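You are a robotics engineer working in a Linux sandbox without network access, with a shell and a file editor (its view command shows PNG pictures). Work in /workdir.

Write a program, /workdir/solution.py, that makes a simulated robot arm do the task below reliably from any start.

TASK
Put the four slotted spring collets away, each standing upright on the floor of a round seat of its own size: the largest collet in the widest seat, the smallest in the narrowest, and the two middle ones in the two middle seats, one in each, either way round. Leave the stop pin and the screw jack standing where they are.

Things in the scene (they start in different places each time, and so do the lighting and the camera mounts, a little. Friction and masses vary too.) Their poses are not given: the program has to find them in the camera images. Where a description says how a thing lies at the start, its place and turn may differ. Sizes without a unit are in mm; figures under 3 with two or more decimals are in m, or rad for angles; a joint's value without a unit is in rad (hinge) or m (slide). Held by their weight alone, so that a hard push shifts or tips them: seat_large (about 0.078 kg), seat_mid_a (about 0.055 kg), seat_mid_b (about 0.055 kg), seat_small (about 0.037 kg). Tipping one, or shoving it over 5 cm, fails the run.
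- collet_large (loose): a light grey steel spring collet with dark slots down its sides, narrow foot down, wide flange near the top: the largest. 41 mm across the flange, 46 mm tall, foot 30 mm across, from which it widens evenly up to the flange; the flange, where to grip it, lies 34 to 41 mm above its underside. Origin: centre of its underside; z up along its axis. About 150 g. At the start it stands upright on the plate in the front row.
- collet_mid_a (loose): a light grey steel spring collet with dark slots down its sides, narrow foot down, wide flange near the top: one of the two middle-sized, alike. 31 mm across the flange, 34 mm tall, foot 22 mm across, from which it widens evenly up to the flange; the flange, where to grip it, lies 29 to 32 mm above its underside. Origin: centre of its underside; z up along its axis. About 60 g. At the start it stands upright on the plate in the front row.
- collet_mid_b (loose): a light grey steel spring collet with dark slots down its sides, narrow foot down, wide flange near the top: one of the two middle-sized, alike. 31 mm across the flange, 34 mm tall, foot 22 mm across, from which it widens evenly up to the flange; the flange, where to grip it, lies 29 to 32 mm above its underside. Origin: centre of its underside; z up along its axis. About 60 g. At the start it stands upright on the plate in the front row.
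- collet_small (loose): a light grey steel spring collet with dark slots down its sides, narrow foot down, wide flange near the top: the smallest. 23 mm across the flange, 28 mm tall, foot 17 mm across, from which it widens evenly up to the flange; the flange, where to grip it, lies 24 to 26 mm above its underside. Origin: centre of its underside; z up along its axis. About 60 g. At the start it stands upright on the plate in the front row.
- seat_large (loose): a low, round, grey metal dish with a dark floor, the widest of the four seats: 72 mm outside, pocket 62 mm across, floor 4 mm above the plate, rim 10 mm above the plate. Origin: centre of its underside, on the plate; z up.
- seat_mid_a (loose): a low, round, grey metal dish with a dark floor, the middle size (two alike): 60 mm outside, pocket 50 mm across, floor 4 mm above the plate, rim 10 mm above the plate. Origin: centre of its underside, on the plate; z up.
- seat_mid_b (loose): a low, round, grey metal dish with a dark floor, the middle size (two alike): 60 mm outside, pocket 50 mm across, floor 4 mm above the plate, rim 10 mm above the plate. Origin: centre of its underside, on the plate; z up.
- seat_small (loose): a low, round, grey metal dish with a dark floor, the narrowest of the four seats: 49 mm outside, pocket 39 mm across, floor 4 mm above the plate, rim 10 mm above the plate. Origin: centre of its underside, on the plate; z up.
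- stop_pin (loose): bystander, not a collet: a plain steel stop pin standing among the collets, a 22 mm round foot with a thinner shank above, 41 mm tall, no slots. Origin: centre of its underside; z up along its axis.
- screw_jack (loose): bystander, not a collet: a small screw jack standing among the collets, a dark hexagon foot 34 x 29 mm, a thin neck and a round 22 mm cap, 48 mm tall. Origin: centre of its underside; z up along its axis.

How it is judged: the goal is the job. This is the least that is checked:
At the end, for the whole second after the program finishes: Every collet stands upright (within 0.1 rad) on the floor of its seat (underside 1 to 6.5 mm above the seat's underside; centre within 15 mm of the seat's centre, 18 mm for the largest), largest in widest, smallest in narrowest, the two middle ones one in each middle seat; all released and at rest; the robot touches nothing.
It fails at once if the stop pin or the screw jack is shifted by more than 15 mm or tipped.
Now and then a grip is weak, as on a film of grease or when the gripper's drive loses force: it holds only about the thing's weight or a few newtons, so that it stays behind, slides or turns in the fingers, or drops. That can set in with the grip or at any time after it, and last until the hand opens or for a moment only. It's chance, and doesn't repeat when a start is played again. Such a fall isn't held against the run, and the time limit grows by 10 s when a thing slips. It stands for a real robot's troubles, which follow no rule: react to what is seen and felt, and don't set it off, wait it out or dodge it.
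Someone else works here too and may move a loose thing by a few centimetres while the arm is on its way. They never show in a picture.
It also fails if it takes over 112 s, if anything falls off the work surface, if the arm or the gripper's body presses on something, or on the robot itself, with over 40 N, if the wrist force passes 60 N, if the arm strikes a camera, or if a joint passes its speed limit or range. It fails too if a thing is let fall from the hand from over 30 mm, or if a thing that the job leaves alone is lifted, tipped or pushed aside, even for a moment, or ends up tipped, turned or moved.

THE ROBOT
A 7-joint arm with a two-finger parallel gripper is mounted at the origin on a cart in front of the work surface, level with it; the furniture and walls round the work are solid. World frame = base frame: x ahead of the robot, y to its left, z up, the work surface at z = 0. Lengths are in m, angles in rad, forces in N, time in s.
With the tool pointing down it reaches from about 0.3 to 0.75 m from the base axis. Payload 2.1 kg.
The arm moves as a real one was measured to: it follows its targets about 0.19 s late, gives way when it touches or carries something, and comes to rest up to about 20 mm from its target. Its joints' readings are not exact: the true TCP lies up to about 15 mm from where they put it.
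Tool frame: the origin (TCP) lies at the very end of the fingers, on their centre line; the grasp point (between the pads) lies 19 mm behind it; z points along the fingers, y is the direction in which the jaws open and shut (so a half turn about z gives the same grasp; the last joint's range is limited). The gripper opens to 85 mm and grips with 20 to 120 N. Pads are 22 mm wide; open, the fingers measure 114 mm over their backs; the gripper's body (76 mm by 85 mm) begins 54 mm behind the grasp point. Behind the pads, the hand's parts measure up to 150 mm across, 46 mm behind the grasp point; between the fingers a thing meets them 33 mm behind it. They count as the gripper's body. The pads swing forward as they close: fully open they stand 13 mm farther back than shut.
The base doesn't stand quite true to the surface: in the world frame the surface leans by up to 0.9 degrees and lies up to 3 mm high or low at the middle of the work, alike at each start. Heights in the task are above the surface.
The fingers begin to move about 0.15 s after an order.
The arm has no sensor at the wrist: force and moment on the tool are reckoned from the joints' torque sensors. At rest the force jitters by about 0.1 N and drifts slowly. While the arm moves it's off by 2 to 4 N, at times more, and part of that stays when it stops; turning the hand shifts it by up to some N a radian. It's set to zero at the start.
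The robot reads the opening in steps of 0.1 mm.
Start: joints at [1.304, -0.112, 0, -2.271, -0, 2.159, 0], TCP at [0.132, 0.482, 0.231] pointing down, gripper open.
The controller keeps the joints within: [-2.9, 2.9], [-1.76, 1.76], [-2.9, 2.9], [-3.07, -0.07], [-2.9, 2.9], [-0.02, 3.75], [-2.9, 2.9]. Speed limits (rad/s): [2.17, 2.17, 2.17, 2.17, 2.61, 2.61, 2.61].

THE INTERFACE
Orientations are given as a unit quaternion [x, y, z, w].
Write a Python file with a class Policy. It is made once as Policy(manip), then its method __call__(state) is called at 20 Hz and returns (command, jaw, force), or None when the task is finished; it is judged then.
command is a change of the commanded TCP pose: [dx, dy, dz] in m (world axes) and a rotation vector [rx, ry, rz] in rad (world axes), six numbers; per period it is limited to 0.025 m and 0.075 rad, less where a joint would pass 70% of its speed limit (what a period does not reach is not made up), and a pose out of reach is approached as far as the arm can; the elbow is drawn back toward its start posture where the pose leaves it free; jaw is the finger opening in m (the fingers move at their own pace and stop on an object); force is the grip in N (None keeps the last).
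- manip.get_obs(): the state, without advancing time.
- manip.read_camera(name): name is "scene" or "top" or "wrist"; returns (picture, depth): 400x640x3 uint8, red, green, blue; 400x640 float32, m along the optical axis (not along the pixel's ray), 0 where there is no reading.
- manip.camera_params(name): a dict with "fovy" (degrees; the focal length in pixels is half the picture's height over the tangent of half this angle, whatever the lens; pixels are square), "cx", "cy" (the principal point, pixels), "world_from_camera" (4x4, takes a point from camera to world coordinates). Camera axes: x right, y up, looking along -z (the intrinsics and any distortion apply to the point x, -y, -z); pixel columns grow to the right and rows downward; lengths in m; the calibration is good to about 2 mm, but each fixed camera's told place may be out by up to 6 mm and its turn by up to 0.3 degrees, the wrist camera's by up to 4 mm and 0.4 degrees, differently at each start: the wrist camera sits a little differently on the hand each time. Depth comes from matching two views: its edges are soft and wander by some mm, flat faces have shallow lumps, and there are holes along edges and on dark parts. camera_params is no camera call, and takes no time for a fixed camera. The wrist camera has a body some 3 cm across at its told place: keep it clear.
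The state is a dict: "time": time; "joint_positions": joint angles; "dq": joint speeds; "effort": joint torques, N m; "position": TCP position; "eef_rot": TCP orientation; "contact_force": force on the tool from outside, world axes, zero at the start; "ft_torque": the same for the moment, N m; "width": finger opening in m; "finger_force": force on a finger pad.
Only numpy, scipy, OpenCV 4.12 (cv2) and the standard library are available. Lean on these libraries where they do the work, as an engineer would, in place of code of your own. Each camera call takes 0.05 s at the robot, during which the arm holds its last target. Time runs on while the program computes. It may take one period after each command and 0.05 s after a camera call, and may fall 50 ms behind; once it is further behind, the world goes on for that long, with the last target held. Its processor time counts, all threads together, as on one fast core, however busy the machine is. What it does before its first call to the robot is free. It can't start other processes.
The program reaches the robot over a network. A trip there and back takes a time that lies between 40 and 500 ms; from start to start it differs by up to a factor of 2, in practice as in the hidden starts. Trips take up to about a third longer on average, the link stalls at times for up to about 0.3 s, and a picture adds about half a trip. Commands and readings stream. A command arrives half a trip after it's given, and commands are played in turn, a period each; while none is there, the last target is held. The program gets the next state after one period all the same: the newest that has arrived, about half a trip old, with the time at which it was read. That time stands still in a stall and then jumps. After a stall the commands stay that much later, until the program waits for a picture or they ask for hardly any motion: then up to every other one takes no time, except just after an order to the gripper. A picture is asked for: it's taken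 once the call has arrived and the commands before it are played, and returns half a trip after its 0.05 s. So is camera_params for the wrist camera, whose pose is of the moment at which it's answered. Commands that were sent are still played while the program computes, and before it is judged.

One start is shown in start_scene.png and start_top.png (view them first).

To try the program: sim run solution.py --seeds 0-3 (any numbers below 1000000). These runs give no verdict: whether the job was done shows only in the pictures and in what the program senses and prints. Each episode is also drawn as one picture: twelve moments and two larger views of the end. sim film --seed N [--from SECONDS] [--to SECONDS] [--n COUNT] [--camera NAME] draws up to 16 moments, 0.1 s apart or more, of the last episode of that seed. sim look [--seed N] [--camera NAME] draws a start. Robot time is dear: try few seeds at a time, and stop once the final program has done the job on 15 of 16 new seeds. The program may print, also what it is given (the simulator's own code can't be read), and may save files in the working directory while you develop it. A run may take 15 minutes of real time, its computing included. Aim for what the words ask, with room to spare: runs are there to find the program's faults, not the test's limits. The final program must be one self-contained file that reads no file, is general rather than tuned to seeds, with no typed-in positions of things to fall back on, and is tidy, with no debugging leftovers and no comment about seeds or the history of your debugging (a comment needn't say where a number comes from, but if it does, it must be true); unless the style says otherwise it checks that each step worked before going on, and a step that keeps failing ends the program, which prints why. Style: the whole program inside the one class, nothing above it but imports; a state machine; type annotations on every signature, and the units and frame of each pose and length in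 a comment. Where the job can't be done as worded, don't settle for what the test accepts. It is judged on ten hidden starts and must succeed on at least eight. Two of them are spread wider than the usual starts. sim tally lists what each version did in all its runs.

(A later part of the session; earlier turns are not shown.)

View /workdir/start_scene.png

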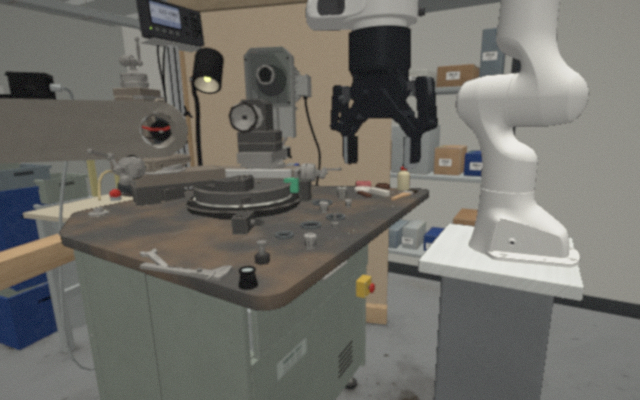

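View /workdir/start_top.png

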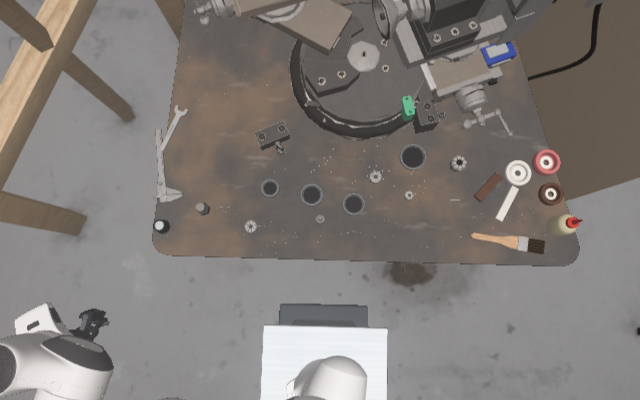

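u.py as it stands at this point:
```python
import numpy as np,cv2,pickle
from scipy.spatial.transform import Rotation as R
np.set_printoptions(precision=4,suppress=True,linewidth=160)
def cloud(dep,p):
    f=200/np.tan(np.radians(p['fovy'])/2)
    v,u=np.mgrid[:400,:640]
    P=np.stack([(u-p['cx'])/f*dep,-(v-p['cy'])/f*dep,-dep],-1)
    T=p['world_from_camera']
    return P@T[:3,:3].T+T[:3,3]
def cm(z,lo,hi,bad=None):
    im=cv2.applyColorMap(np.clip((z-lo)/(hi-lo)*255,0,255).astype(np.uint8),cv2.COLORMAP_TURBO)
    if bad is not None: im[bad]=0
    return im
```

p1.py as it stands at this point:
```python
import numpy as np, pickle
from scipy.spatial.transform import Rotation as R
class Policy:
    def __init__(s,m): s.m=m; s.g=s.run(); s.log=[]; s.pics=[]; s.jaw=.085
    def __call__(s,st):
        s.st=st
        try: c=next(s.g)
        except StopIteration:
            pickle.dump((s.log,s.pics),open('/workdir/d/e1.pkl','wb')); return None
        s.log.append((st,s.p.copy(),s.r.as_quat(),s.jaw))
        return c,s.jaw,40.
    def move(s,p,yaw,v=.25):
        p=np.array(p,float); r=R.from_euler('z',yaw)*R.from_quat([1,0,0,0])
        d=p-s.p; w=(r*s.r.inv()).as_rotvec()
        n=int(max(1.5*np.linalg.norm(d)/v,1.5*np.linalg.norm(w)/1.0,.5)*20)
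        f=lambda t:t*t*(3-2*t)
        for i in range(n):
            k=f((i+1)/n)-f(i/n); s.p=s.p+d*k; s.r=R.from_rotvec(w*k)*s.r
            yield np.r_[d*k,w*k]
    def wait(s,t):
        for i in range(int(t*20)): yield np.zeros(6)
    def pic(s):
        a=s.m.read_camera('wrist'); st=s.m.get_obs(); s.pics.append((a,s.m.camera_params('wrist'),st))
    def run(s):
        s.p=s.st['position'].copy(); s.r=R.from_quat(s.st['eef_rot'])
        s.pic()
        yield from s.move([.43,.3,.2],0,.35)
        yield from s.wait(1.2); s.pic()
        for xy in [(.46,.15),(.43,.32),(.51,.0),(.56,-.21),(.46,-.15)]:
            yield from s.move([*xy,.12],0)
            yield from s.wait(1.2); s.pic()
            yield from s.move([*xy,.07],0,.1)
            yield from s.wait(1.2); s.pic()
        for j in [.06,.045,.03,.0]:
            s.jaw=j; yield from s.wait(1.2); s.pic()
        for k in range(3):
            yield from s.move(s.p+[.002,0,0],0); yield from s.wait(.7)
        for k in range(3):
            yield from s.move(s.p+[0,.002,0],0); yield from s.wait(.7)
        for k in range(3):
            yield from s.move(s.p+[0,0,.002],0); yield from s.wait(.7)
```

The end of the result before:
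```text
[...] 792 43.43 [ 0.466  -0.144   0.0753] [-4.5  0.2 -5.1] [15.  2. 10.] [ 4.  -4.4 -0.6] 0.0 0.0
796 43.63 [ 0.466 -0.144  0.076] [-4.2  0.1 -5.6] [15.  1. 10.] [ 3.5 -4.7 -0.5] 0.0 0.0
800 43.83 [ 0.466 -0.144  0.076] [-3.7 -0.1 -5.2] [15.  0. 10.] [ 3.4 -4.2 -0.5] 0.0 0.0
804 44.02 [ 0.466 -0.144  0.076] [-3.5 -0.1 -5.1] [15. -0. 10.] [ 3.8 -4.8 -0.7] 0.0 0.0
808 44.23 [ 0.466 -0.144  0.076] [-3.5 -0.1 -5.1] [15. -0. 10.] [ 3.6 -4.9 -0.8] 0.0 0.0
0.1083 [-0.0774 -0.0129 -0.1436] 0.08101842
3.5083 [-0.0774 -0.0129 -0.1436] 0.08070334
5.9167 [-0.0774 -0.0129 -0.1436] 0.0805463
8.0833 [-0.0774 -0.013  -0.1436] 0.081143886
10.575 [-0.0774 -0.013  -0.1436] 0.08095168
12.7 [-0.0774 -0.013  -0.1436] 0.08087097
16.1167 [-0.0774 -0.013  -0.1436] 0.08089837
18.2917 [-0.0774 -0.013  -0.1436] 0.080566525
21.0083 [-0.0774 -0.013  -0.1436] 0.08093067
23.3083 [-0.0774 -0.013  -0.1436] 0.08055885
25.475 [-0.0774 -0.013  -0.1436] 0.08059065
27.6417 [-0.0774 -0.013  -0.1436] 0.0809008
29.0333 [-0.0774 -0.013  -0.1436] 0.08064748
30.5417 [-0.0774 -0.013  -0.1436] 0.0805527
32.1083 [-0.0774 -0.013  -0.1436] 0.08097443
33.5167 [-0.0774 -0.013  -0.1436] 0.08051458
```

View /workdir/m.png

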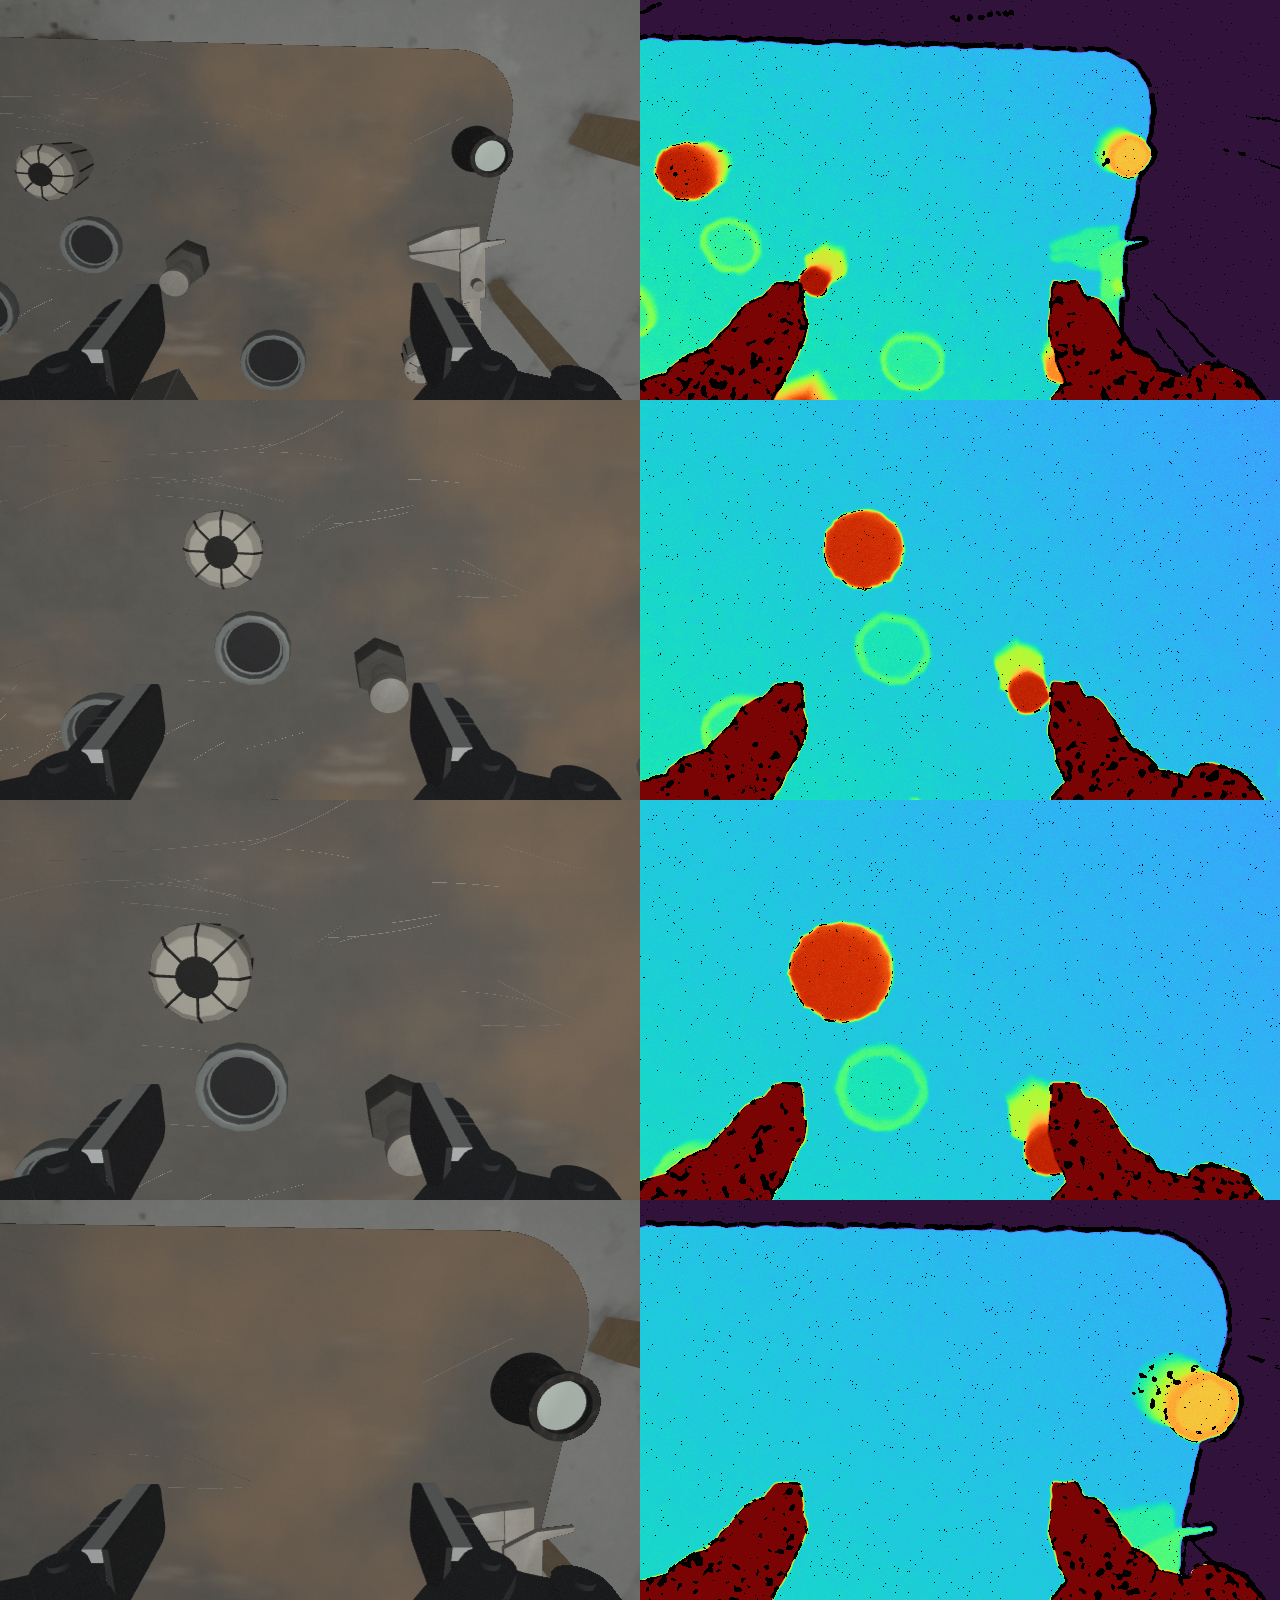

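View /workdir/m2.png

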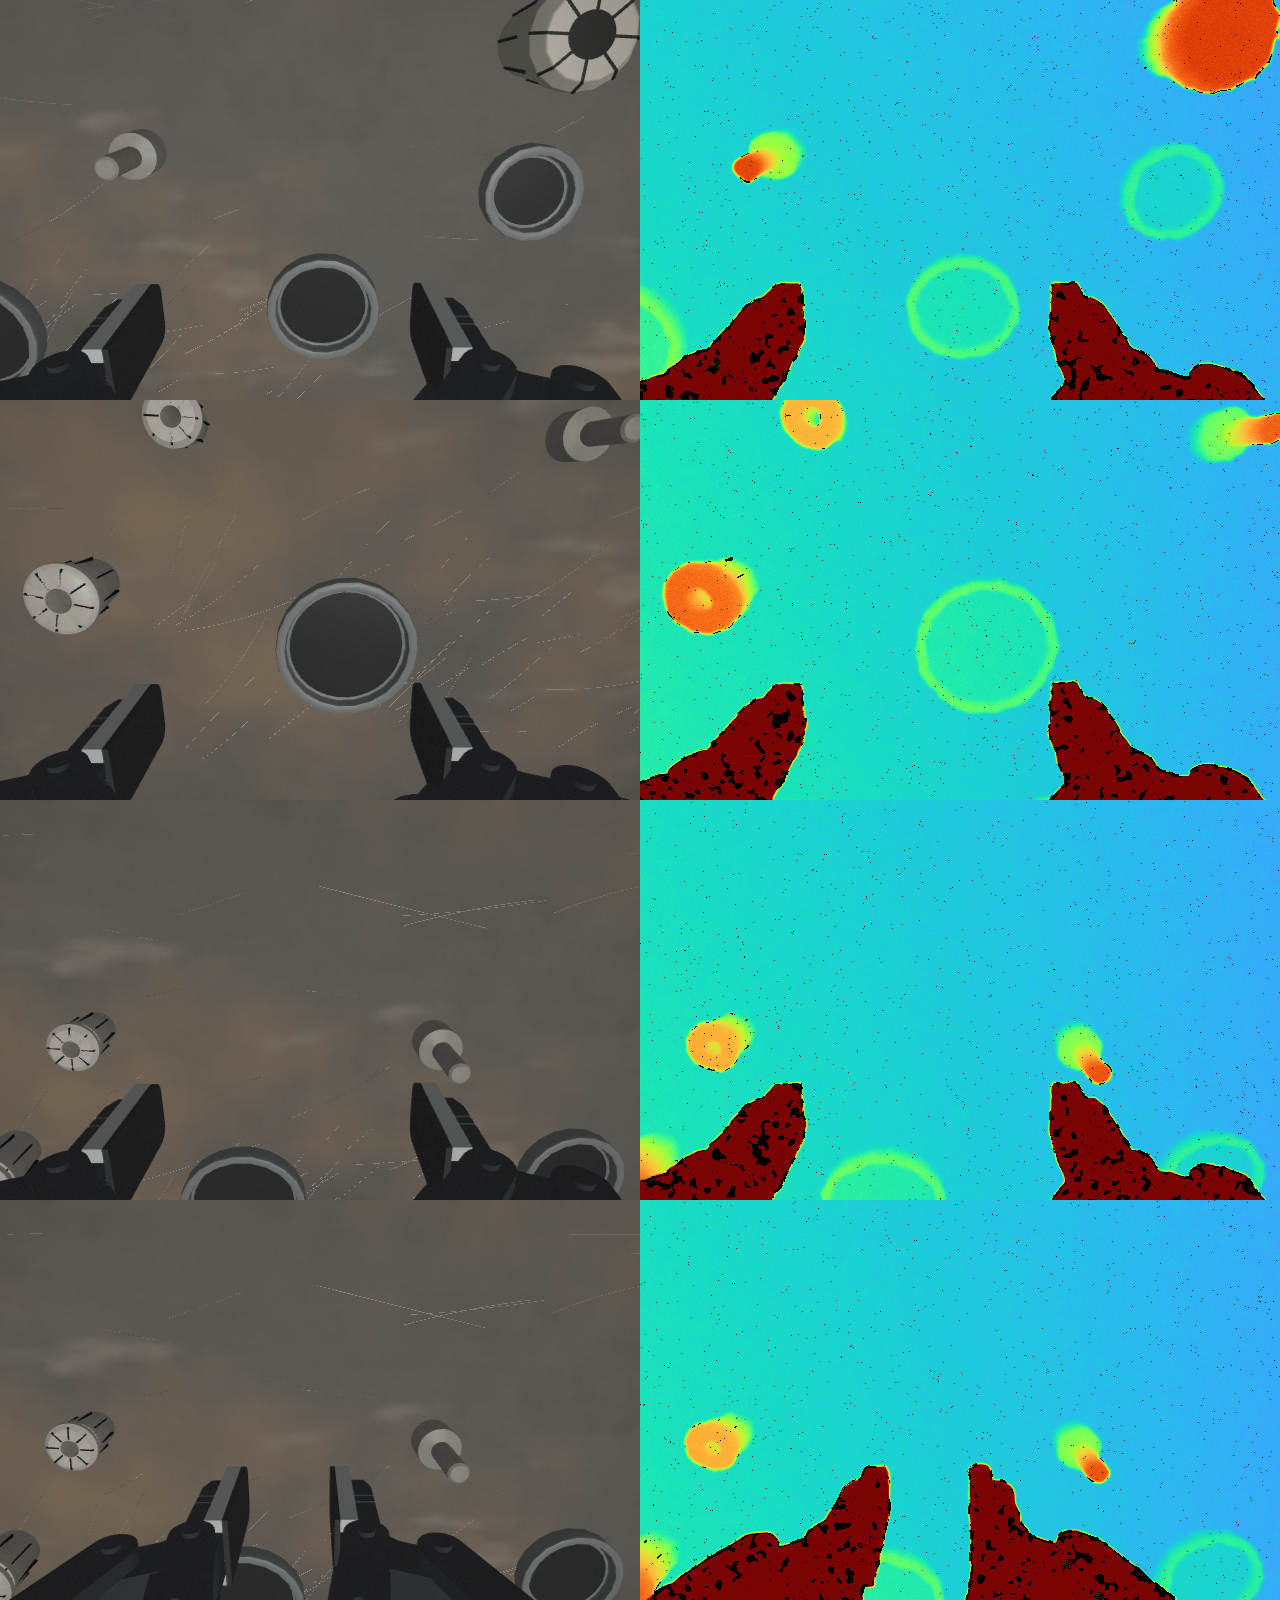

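```bash
cd /workdir; cat > a2.py <<'E'
from u import *
log,pics=pickle.load(open('d/e1.pkl','rb'))
L=[pics[i] for i in (0,5,12,13,14,15)]
for f in ('s0','s1'):
    d=pickle.load(open(f'd/{f}.pkl','rb')); L.append((d['wrist'][0],d['wrist'][1],d['st']))
rows=[]
for (im,dep),p,st in L:
    W=cloud(dep,p); Rm=R.from_quat(st['eef_rot']).as_matrix()
    P=((W-st['position'])@Rm)[(dep>0)&(dep<.19)]*1000
    a=np.zeros((240,640,3),np.uint8); b=a.copy()
    for img,k,off in ((a,2,45),(b,0,30)):
        u=(P[:,1]*4+320).astype(int); v=((P[:,k]+off)*4).astype(int); ok=(u>=0)&(u<640)&(v>=0)&(v<240)
        h=np.zeros((240,640)); np.add.at(h,(v[ok],u[ok]),1); img[:]=np.clip(h*60,0,255)[...,None]
        img[:,320]=(0,0,255); img[off*4]=(0,0,255)
        for s in (-1,1): img[:,int(320+s*st['width']*2000),1]=150
    rows.append(np.hstack([a,b]))
    w=st['width']*500
    out=[]
    for s in (-1,1):
        Q=P[(s*P[:,1]>w-6)&(s*P[:,1]<w+14)&(P[:,2]>-35)&(P[:,2]<8)&(abs(P[:,0])<20)]
        face=Q[(Q[:,0]>-4)&(Q[:,0]<6)&(Q[:,2]<-18)]
        side=Q[(Q[:,0]<-5)&(s*Q[:,1]>w+1.5)&(s*Q[:,1]<w+6)]
        out+=[np.median(face[:,1])-s*w if len(face) else np.nan,np.median(side[:,0]),np.percentile(side[:,2],98)]
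    print(st['width'],np.round(out,1))
cv2.imwrite('m.png',np.vstack(rows))
im=pics[5][0][0]
cv2.imwrite('m2.png',cv2.resize(np.clip(im[260:400,60:520,::-1]*2.,0,255).astype(np.uint8),None,fx=3,fy=3))
for (im,dep),p,st in pics[1:12]:
    W=cloud(dep,p)[::4,::4].reshape(-1,3); W=W[abs(W[:,2])<.02]; k=np.ones(len(W),bool)
    A=np.c_[W[:,:2]-[.45,0],np.ones(len(W))]
    for t in (.005,.003,.002,.0015):
        c=np.linalg.lstsq(A[k],W[k,2],rcond=None)[0]; k=abs(A@c-W[:,2])<t
    print(st['position'],c,np.std((A@c-W[:,2])[k]))
E
python3 a2.py
```

View /workdir/m.png

View /workdir/m2.png

```text
0.085408 [ -3.   -9.2 -19.1  -3.2  -9.  -16.4]
0.085 [ -3.1  -9.2 -16.8  -3.3  -9.1 -13.5]
0.059976 [ -3.4  -9.7 -10.1  -3.3  -9.3  -8.4]
0.045016 [-3.4 -9.5 -8.2 -3.2 -8.9 -7. ]
0.030056 [-3.4 -9.5 -4.6 -3.  -9.1 -3. ]
0.0 [ nan -9.8 -6.8 11.5 -8.6 -7. ]
0.085408 [  0.8 -10.4 -16.4   0.6 -10.2 -17.4]
0.085408 [ -3.1  -9.5 -19.2  -3.1  -8.8 -13.9]
[0.4251 0.296  0.1984] [ 0.014  -0.0122  0.0095] 0.0006632645008650577
[0.4588 0.1503 0.1203] [ 0.0116 -0.0152  0.0074] 0.0006223302533270031
[0.4578 0.1496 0.0689] [ 0.0112 -0.0139  0.0069] 0.0006045770336422866
[0.4282 0.3198 0.118 ] [ 0.0142 -0.0115  0.0093] 0.0006204628883731066
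[0.4252 0.3173 0.0677] [ 0.0137 -0.0107  0.0087] 0.0006023704454048566
[0.5115 0.0002 0.1128] [ 0.0091 -0.0197  0.0052] 0.0006248559605408792
[0.5076 0.0002 0.0685] [ 0.0092 -0.0193  0.005 ] 0.0006086259947720485
[ 0.5587 -0.2084  0.1174] [ 0.0045 -0.0256  0.0015] 0.0006227371548923102
[ 0.5549 -0.2059  0.0674] [ 0.0045 -0.0261  0.0013] 0.0006027572572509381
[ 0.4617 -0.1504  0.1164] [ 0.005  -0.0246  0.0029] 0.000624501309944099
[ 0.4575 -0.1494  0.069 ] [ 0.0055 -0.0233  0.0029] 0.0006023962624536462
```

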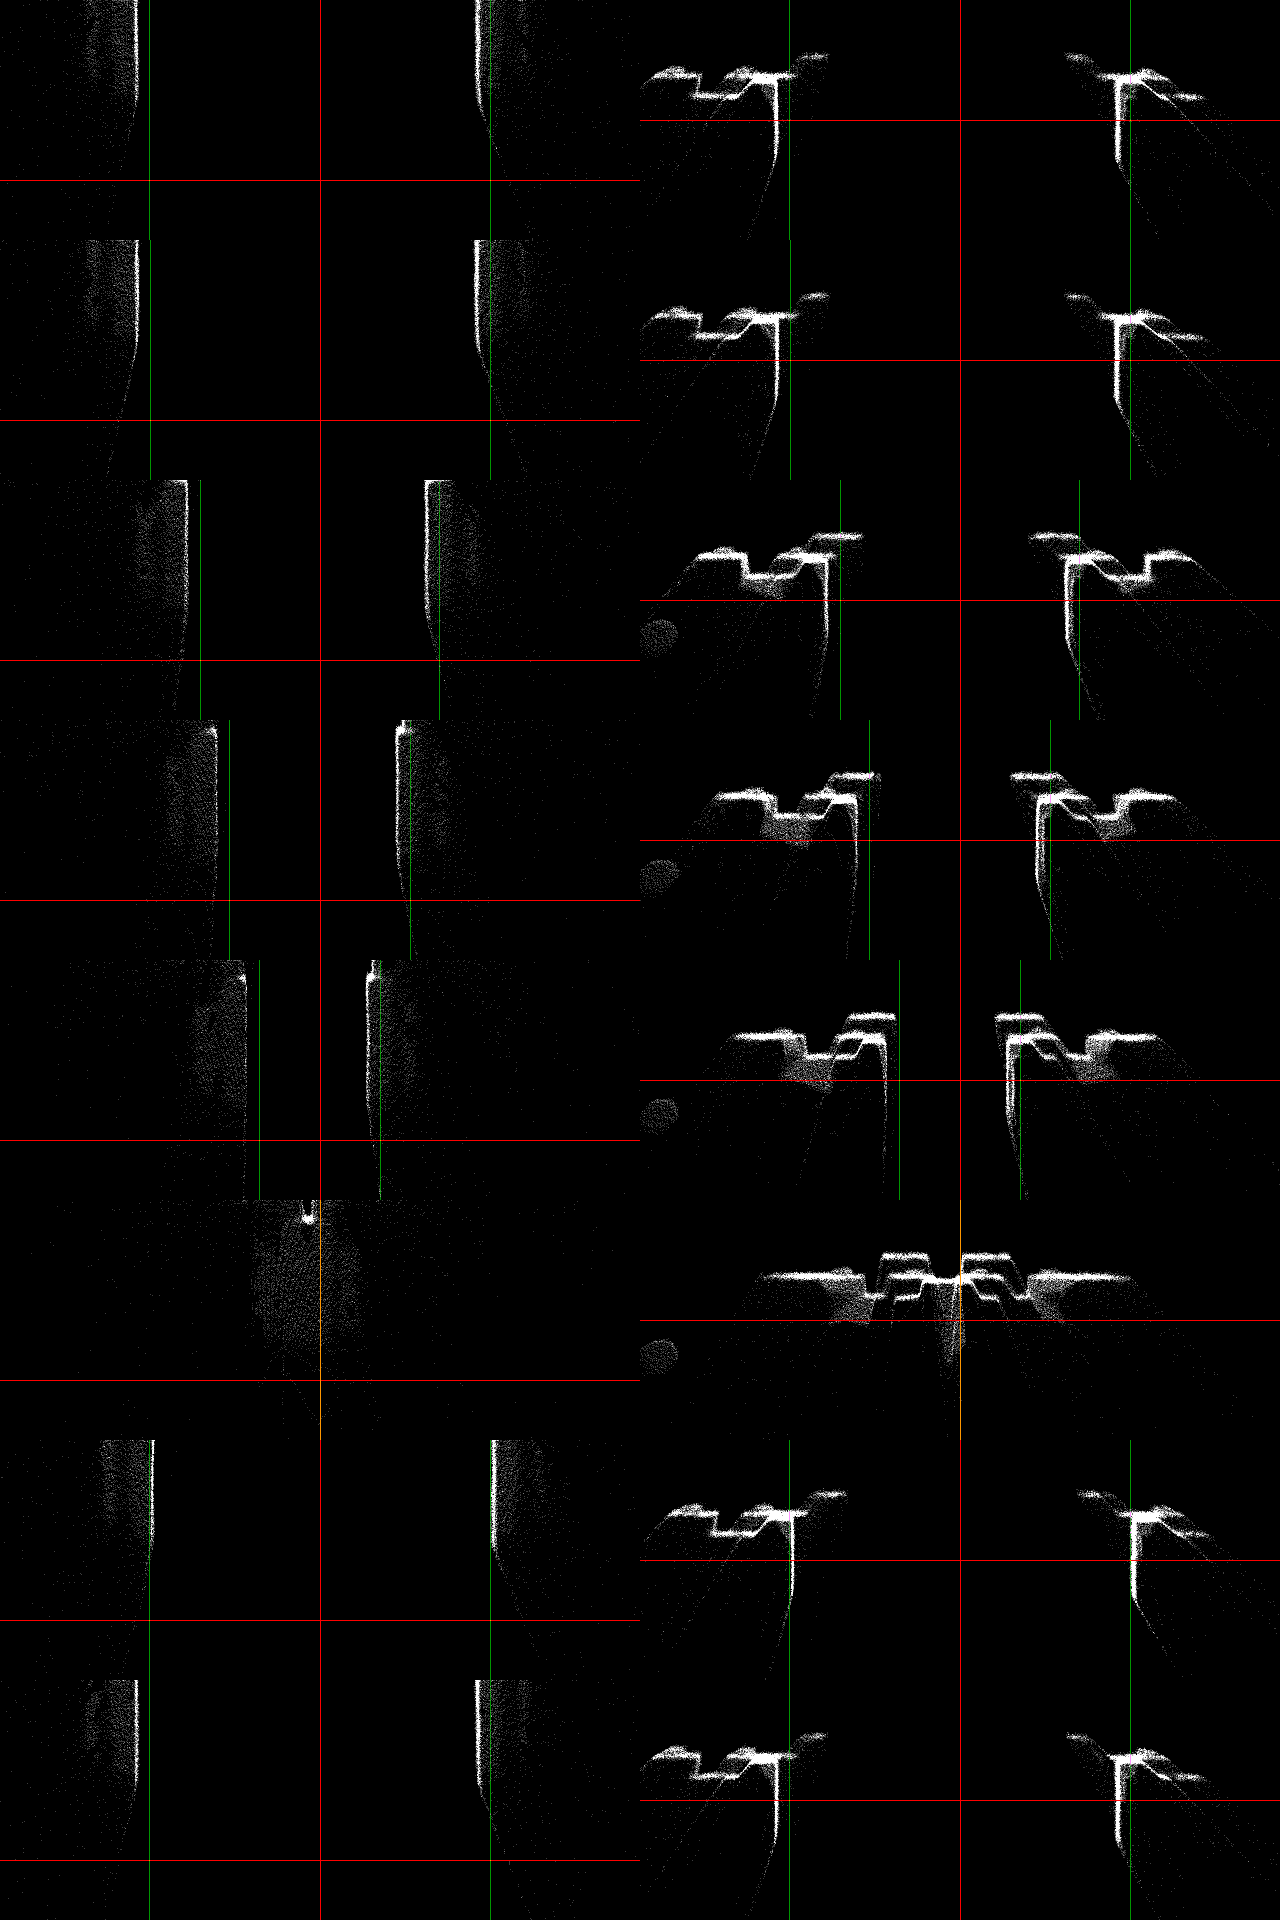

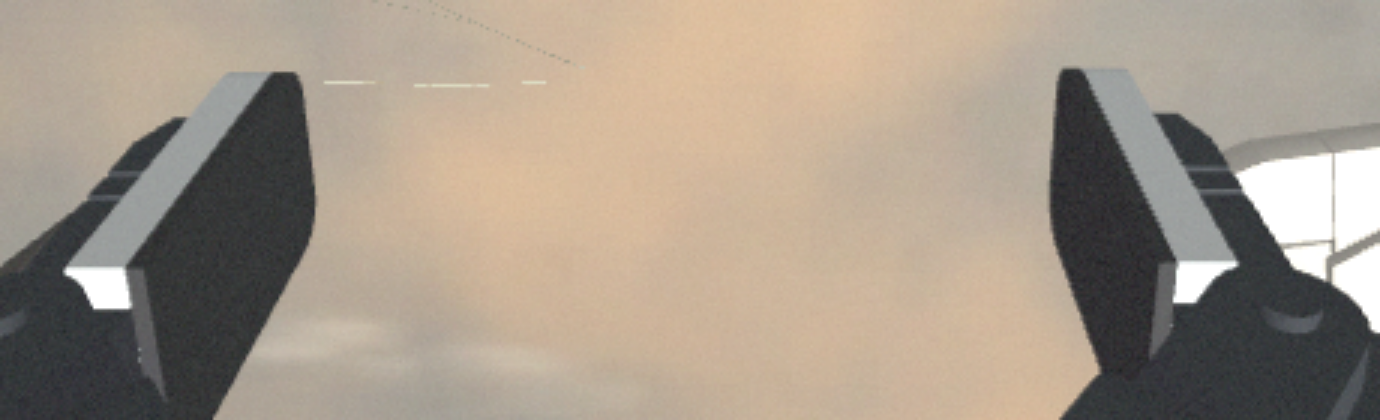

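```bash
cd /workdir; python3 - <<'E'
s=open('p1.py').read()
s=s[:s.index("        yield from s.move([.43,.3,.2]")]+'''        yield from s.move([.47,.2,.26],0,.45)
        yield from s.wait(.4); s.pic()
        yield from s.move([.47,-.2,.26],0,.45)
        yield from s.wait(.4); s.pic()
'''
s=s.replace("'/workdir/d/e1.pkl'","'/workdir/d/v%d.pkl'%int(s.pics[1][0][0].sum()%100000)")
open('p2.py','w').write(s)
E
sim run p2.py --seeds 1-6; ls d; cat > a3.py <<'E'
from u import *
import glob
rows=[]
for f in sorted(glob.glob('d/v*.pkl')):
    log,pics=pickle.load(open(f,'rb'))
    print(f,[round(p[2]['time'],2) for p in pics],[np.abs(p[2]['dq']).max().round(3) for p in pics])
    r=[]
    for (im,dep),p,st in pics[:0:-1]:
        W=cloud(dep,p); r.append(np.vstack([im[:,:,::-1],cm(W[...,2],-.015,.06,dep==0)]))
    rows.append(np.hstack(r))
cv2.imwrite('m.png',np.vstack(rows[:2]))
cv2.imwrite('m2.png',np.vstack([r[:400] for r in rows[2:]]))
E
python3 a3.py
```

View /workdir/m.png

View /workdir/m2.png

```text
seed 1: ran (6.0 s)
  peaks (forces smoothed over 0.04 s; joint_speed as a share of its limit): {'wrist_N': 2.24, 'joint_speed': 0.35}
seed 2: ran (5.97 s)
  peaks (forces smoothed over 0.04 s; joint_speed as a share of its limit): {'wrist_N': 2.24, 'joint_speed': 0.34}
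seed 3: ran (5.86 s)
  peaks (forces smoothed over 0.04 s; joint_speed as a share of its limit): {'wrist_N': 2.24, 'joint_speed': 0.35}; upsets: ['collet_large was moved 25 mm at 3.7 s']
seed 4: ran (6.05 s)
  peaks (forces smoothed over 0.04 s; joint_speed as a share of its limit): {'wrist_N': 2.24, 'joint_speed': 0.35}
seed 5: ran (6.27 s)
  peaks (forces smoothed over 0.04 s; joint_speed as a share of its limit): {'wrist_N': 2.13, 'joint_speed': 0.34}
seed 6: ran (6.13 s, 0.05 s of it while the program computed)
  peaks (forces smoothed over 0.04 s; joint_speed as a share of its limit): {'wrist_N': 2.76, 'joint_speed': 0.35}
seed 1 drawn, picture: /workdir/pics/film_9_1.png
seed 2 drawn, picture: /workdir/pics/film_9_2.png
seed 3 drawn, picture: /workdir/pics/film_9_3.png
seed 4 drawn, picture: /workdir/pics/film_9_4.png
seed 5 drawn, picture: /workdir/pics/film_9_5.png
seed 6 drawn, picture: /workdir/pics/film_9_6.png
6 run
e1.pkl
s0.pkl
s1.pkl
v15742.pkl
v23569.pkl
v32232.pkl
v36569.pkl
v66406.pkl
v74705.pkl
d/v15742.pkl [0.1, 2.83, 4.72] [np.float64(0.001), np.float64(0.096), np.float64(0.183)]
d/v23569.pkl [0.1, 2.62, 4.48] [np.float64(0.001), np.float64(0.096), np.float64(0.183)]
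d/v32232.pkl [0.12, 2.92, 4.89] [np.float64(0.001), np.float64(0.091), np.float64(0.178)]
d/v36569.pkl [0.1, 2.62, 4.69] [np.float64(0.001), np.float64(0.096), np.float64(0.178)]
d/v66406.pkl [0.11, 2.67, 4.58] [np.float64(0.001), np.float64(0.094), np.float64(0.182)]
d/v74705.pkl [0.11, 2.7, 4.6] [np.float64(0.001), np.float64(0.091), np.float64(0.183)]
```

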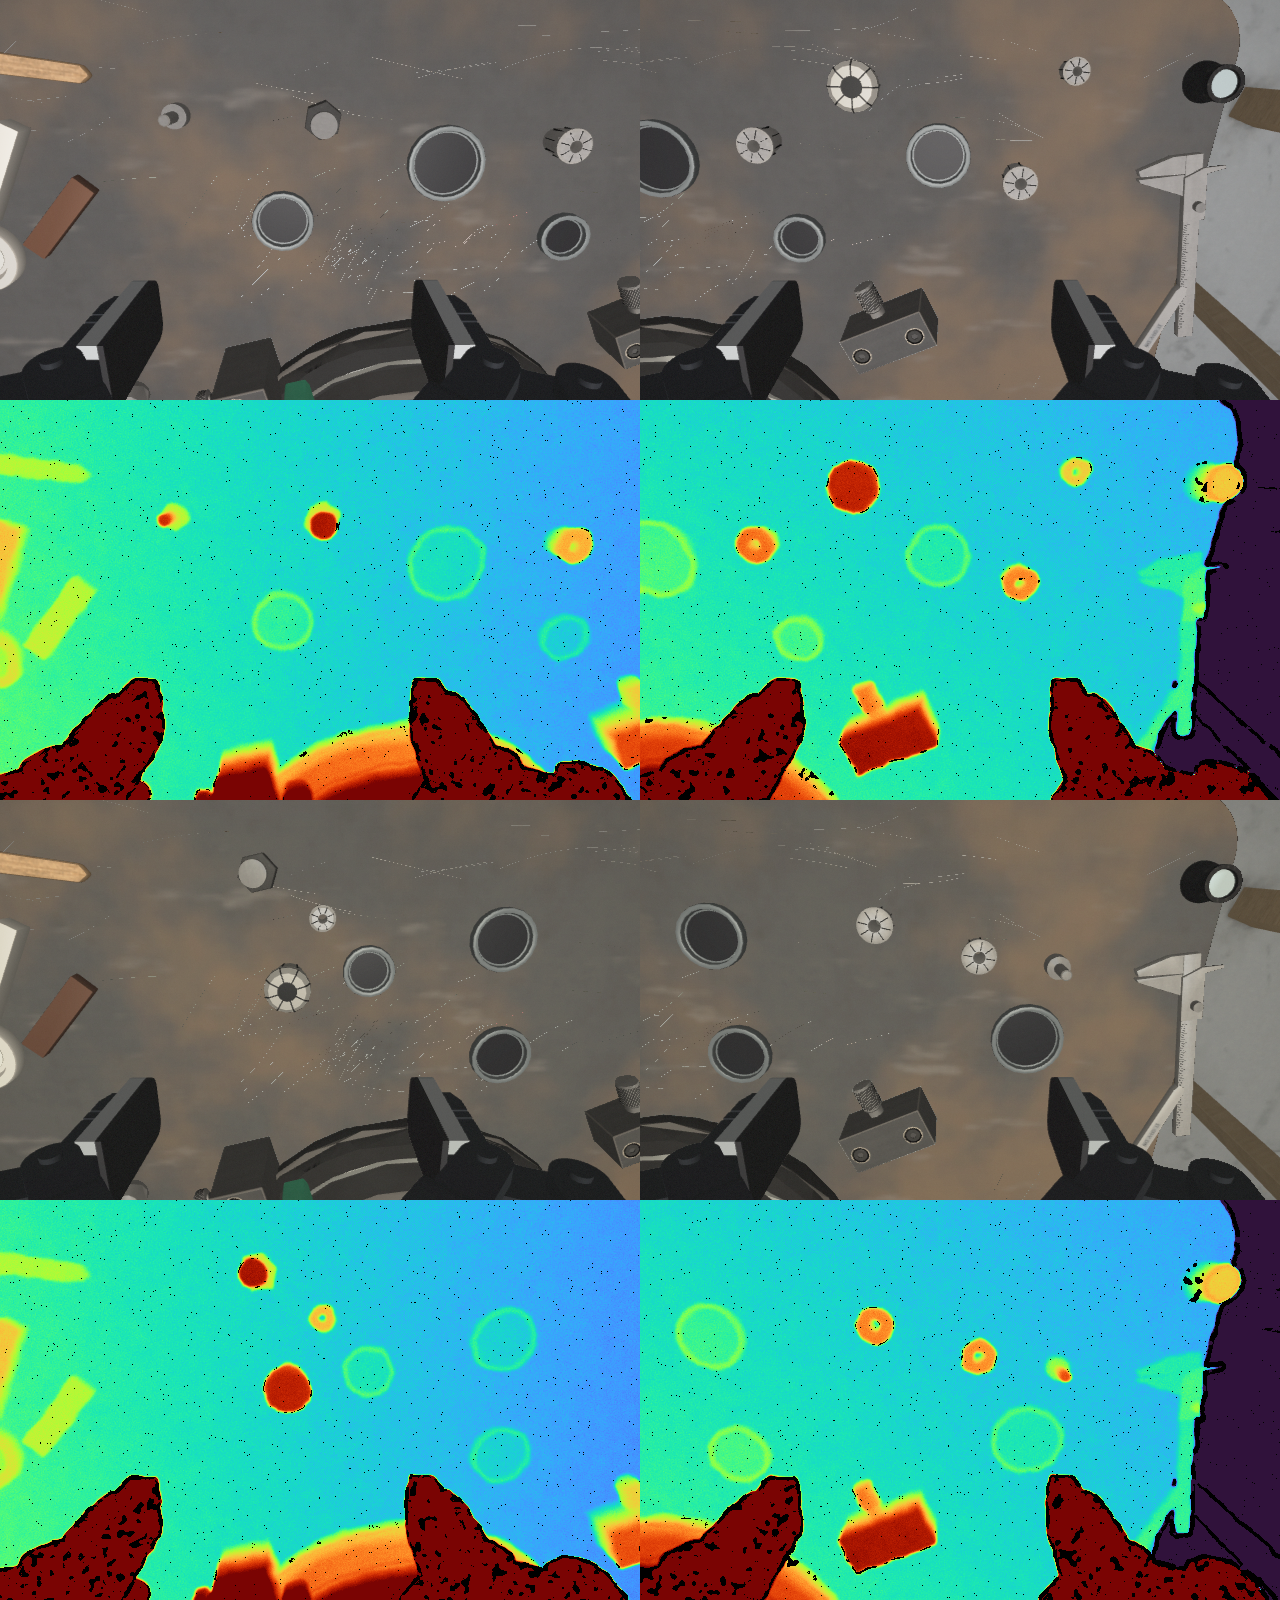

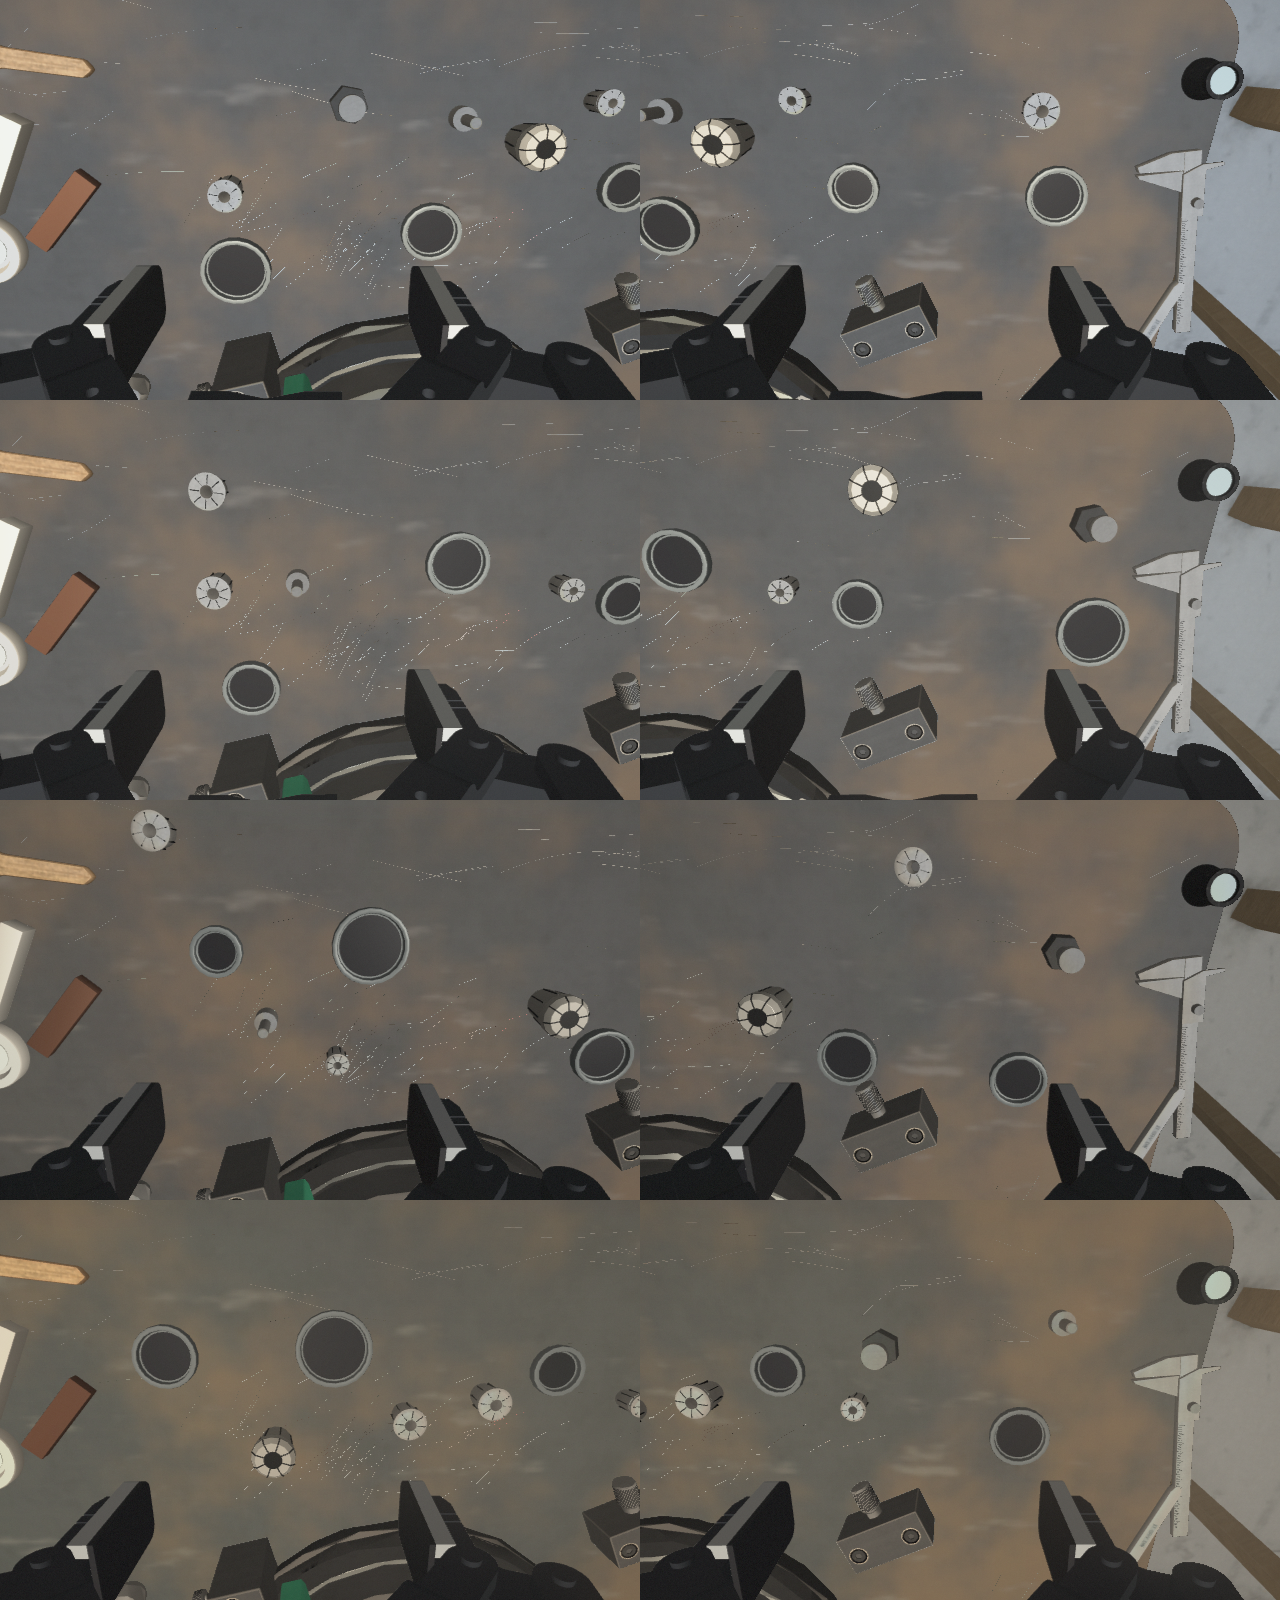

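```bash
cd /workdir; cat > a4.py <<'E'
from u import *
import glob
for f in sorted(glob.glob('d/v*.pkl'))+['d/e1.pkl']:
    log,pics=pickle.load(open(f,'rb'))
    for (im,dep),p,st in pics[:2]:
        Rm=R.from_quat(st['eef_rot']).as_matrix()
        A=((cloud(dep,p)-st['position'])@Rm)*1000
        o=((p['world_from_camera'][:3,3]-st['position'])@Rm)*1000
        ray=((cloud(np.ones_like(dep),p)-st['position'])@Rm)*1000-o
        w=st['width']*500; out=[]
        near=(dep>0)&(dep<.19)
        g=cv2.GaussianBlur(im.mean(2),(3,3),0)
        for s in (-1,1):
            m=near&(abs(s*A[...,1]-w)<7)&(A[...,2]>-45)&(A[...,2]<-25)&(abs(A[...,0])<4)
            y=np.median(A[m][:,1])
            m2=near&(abs(s*(A[...,1]-y)-4.5)<1.5)&(A[...,2]>-45)&(A[...,2]<-25)
            x=np.median(A[m2][:,0])
            H=o+ray*((x-o[0])/ray[...,0])[...,None]
            strip=(abs(s*(H[...,1]-y)-3.5)<2.5)&(H[...,2]>-30)&(H[...,2]<5)
            zs=np.sort(H[strip][:,2]); frac=near[strip].mean()
            zd=zs[int(frac*(len(zs)-1))]
            dark=(abs(s*(H[...,1]-y)+1)<1)&(H[...,2]>-30)&(H[...,2]<5)&(g<(np.median(g[m])+np.median(g[200:240,280:340]))/2)
            out+=[y-s*w,x,zd,H[dark][:,2].max()]
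        print(f,np.round(out,1))
log,pics=pickle.load(open('d/e1.pkl','rb'))
ims=[]
for i,(u,v) in ((3,(198,175)),(9,(58,200)),(11,(72,247)),(7,(322,305))):
    (im,dep),p,st=pics[i]
    W=cloud(dep,p); S=W[::4,::4].reshape(-1,3); S=S[abs(S[:,2])<.02]; k=np.ones(len(S),bool)
    A=np.c_[S[:,:2],np.ones(len(S))]
    for t in (.005,.003,.002,.0015):
        c=np.linalg.lstsq(A[k],S[k,2],rcond=None)[0]; k=abs(A@c-S[:,2])<t
    W[...,2]-=W[...,0]*c[0]+W[...,1]*c[1]+c[2]
    P=W[(np.linalg.norm(W[...,:2]-W[v,u,:2],axis=2)<.04)&(dep>0)&(W[...,2]<.055)]*1000
    top=P[P[:,2]>np.percentile(P[:,2],97)-2.5]; c=cv2.minEnclosingCircle(top[:,:2].astype('f4'))[0]
    r=np.linalg.norm(P[:,:2]-c,axis=1)
    a=np.zeros((560,350,3),np.uint8); a[10::50]=80;a[:,::50]=80
    ok=r<34.9;a[np.clip((510-P[ok,2]*10).astype(int),0,559),(r[ok]*10).astype(int)]=255; ims.append(a)
cv2.imwrite('m.png',np.hstack(ims))
E
python3 a4.py
```

View /workdir/m.png

```text
d/v15742.pkl [ -3.1 -11.8 -22.5 -21.2  -3.1 -11.7 -23.1 -21.8]
d/v15742.pkl [ -3.2 -11.9 -22.8 -21.5  -3.1 -11.7 -21.8 -21.8]
d/v23569.pkl [ -2.  -12.3 -20.3 -20.3  -2.  -12.1 -20.5 -20.5]
d/v23569.pkl [ -2.  -12.3 -20.8   4.6  -2.2 -12.1 -21.9 -20.5]
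d/v32232.pkl [ -2.7 -14.3 -17.7 -17.   -2.9 -14.6 -18.4 -16.9]
d/v32232.pkl [ -2.8 -14.6 -18.2 -16.7  -2.9 -14.7 -17.9 -16.4]
d/v36569.pkl [ -2.  -12.8 -16.3 -15.5  -2.  -12.3 -17.5 -15.4]
d/v36569.pkl [ -2.1 -12.8 -15.5 -15.5  -2.2 -12.4 -16.9 -15.5]
d/v66406.pkl [ -2.5  -8.6 -18.  -18.   -2.2  -8.7 -18.3 -17.7]
d/v66406.pkl [ -2.5  -8.9 -18.6 -18.6  -2.4  -8.9 -17.2 -17.9]
d/v74705.pkl [  0.9 -10.6 -20.4 -19.8   0.7 -10.2 -19.7 -19.7]
d/v74705.pkl [  0.6 -10.7 -21.1   4.6   0.6 -10.2 -19.7 -19.1]
d/e1.pkl [ -3.1  -9.8 -20.9 -19.6  -3.3  -9.7 -22.1 -20.1]
d/e1.pkl [ -3.1  -9.8 -20.3 -19.6  -3.2  -9.7 -20.8 -20.2]
```

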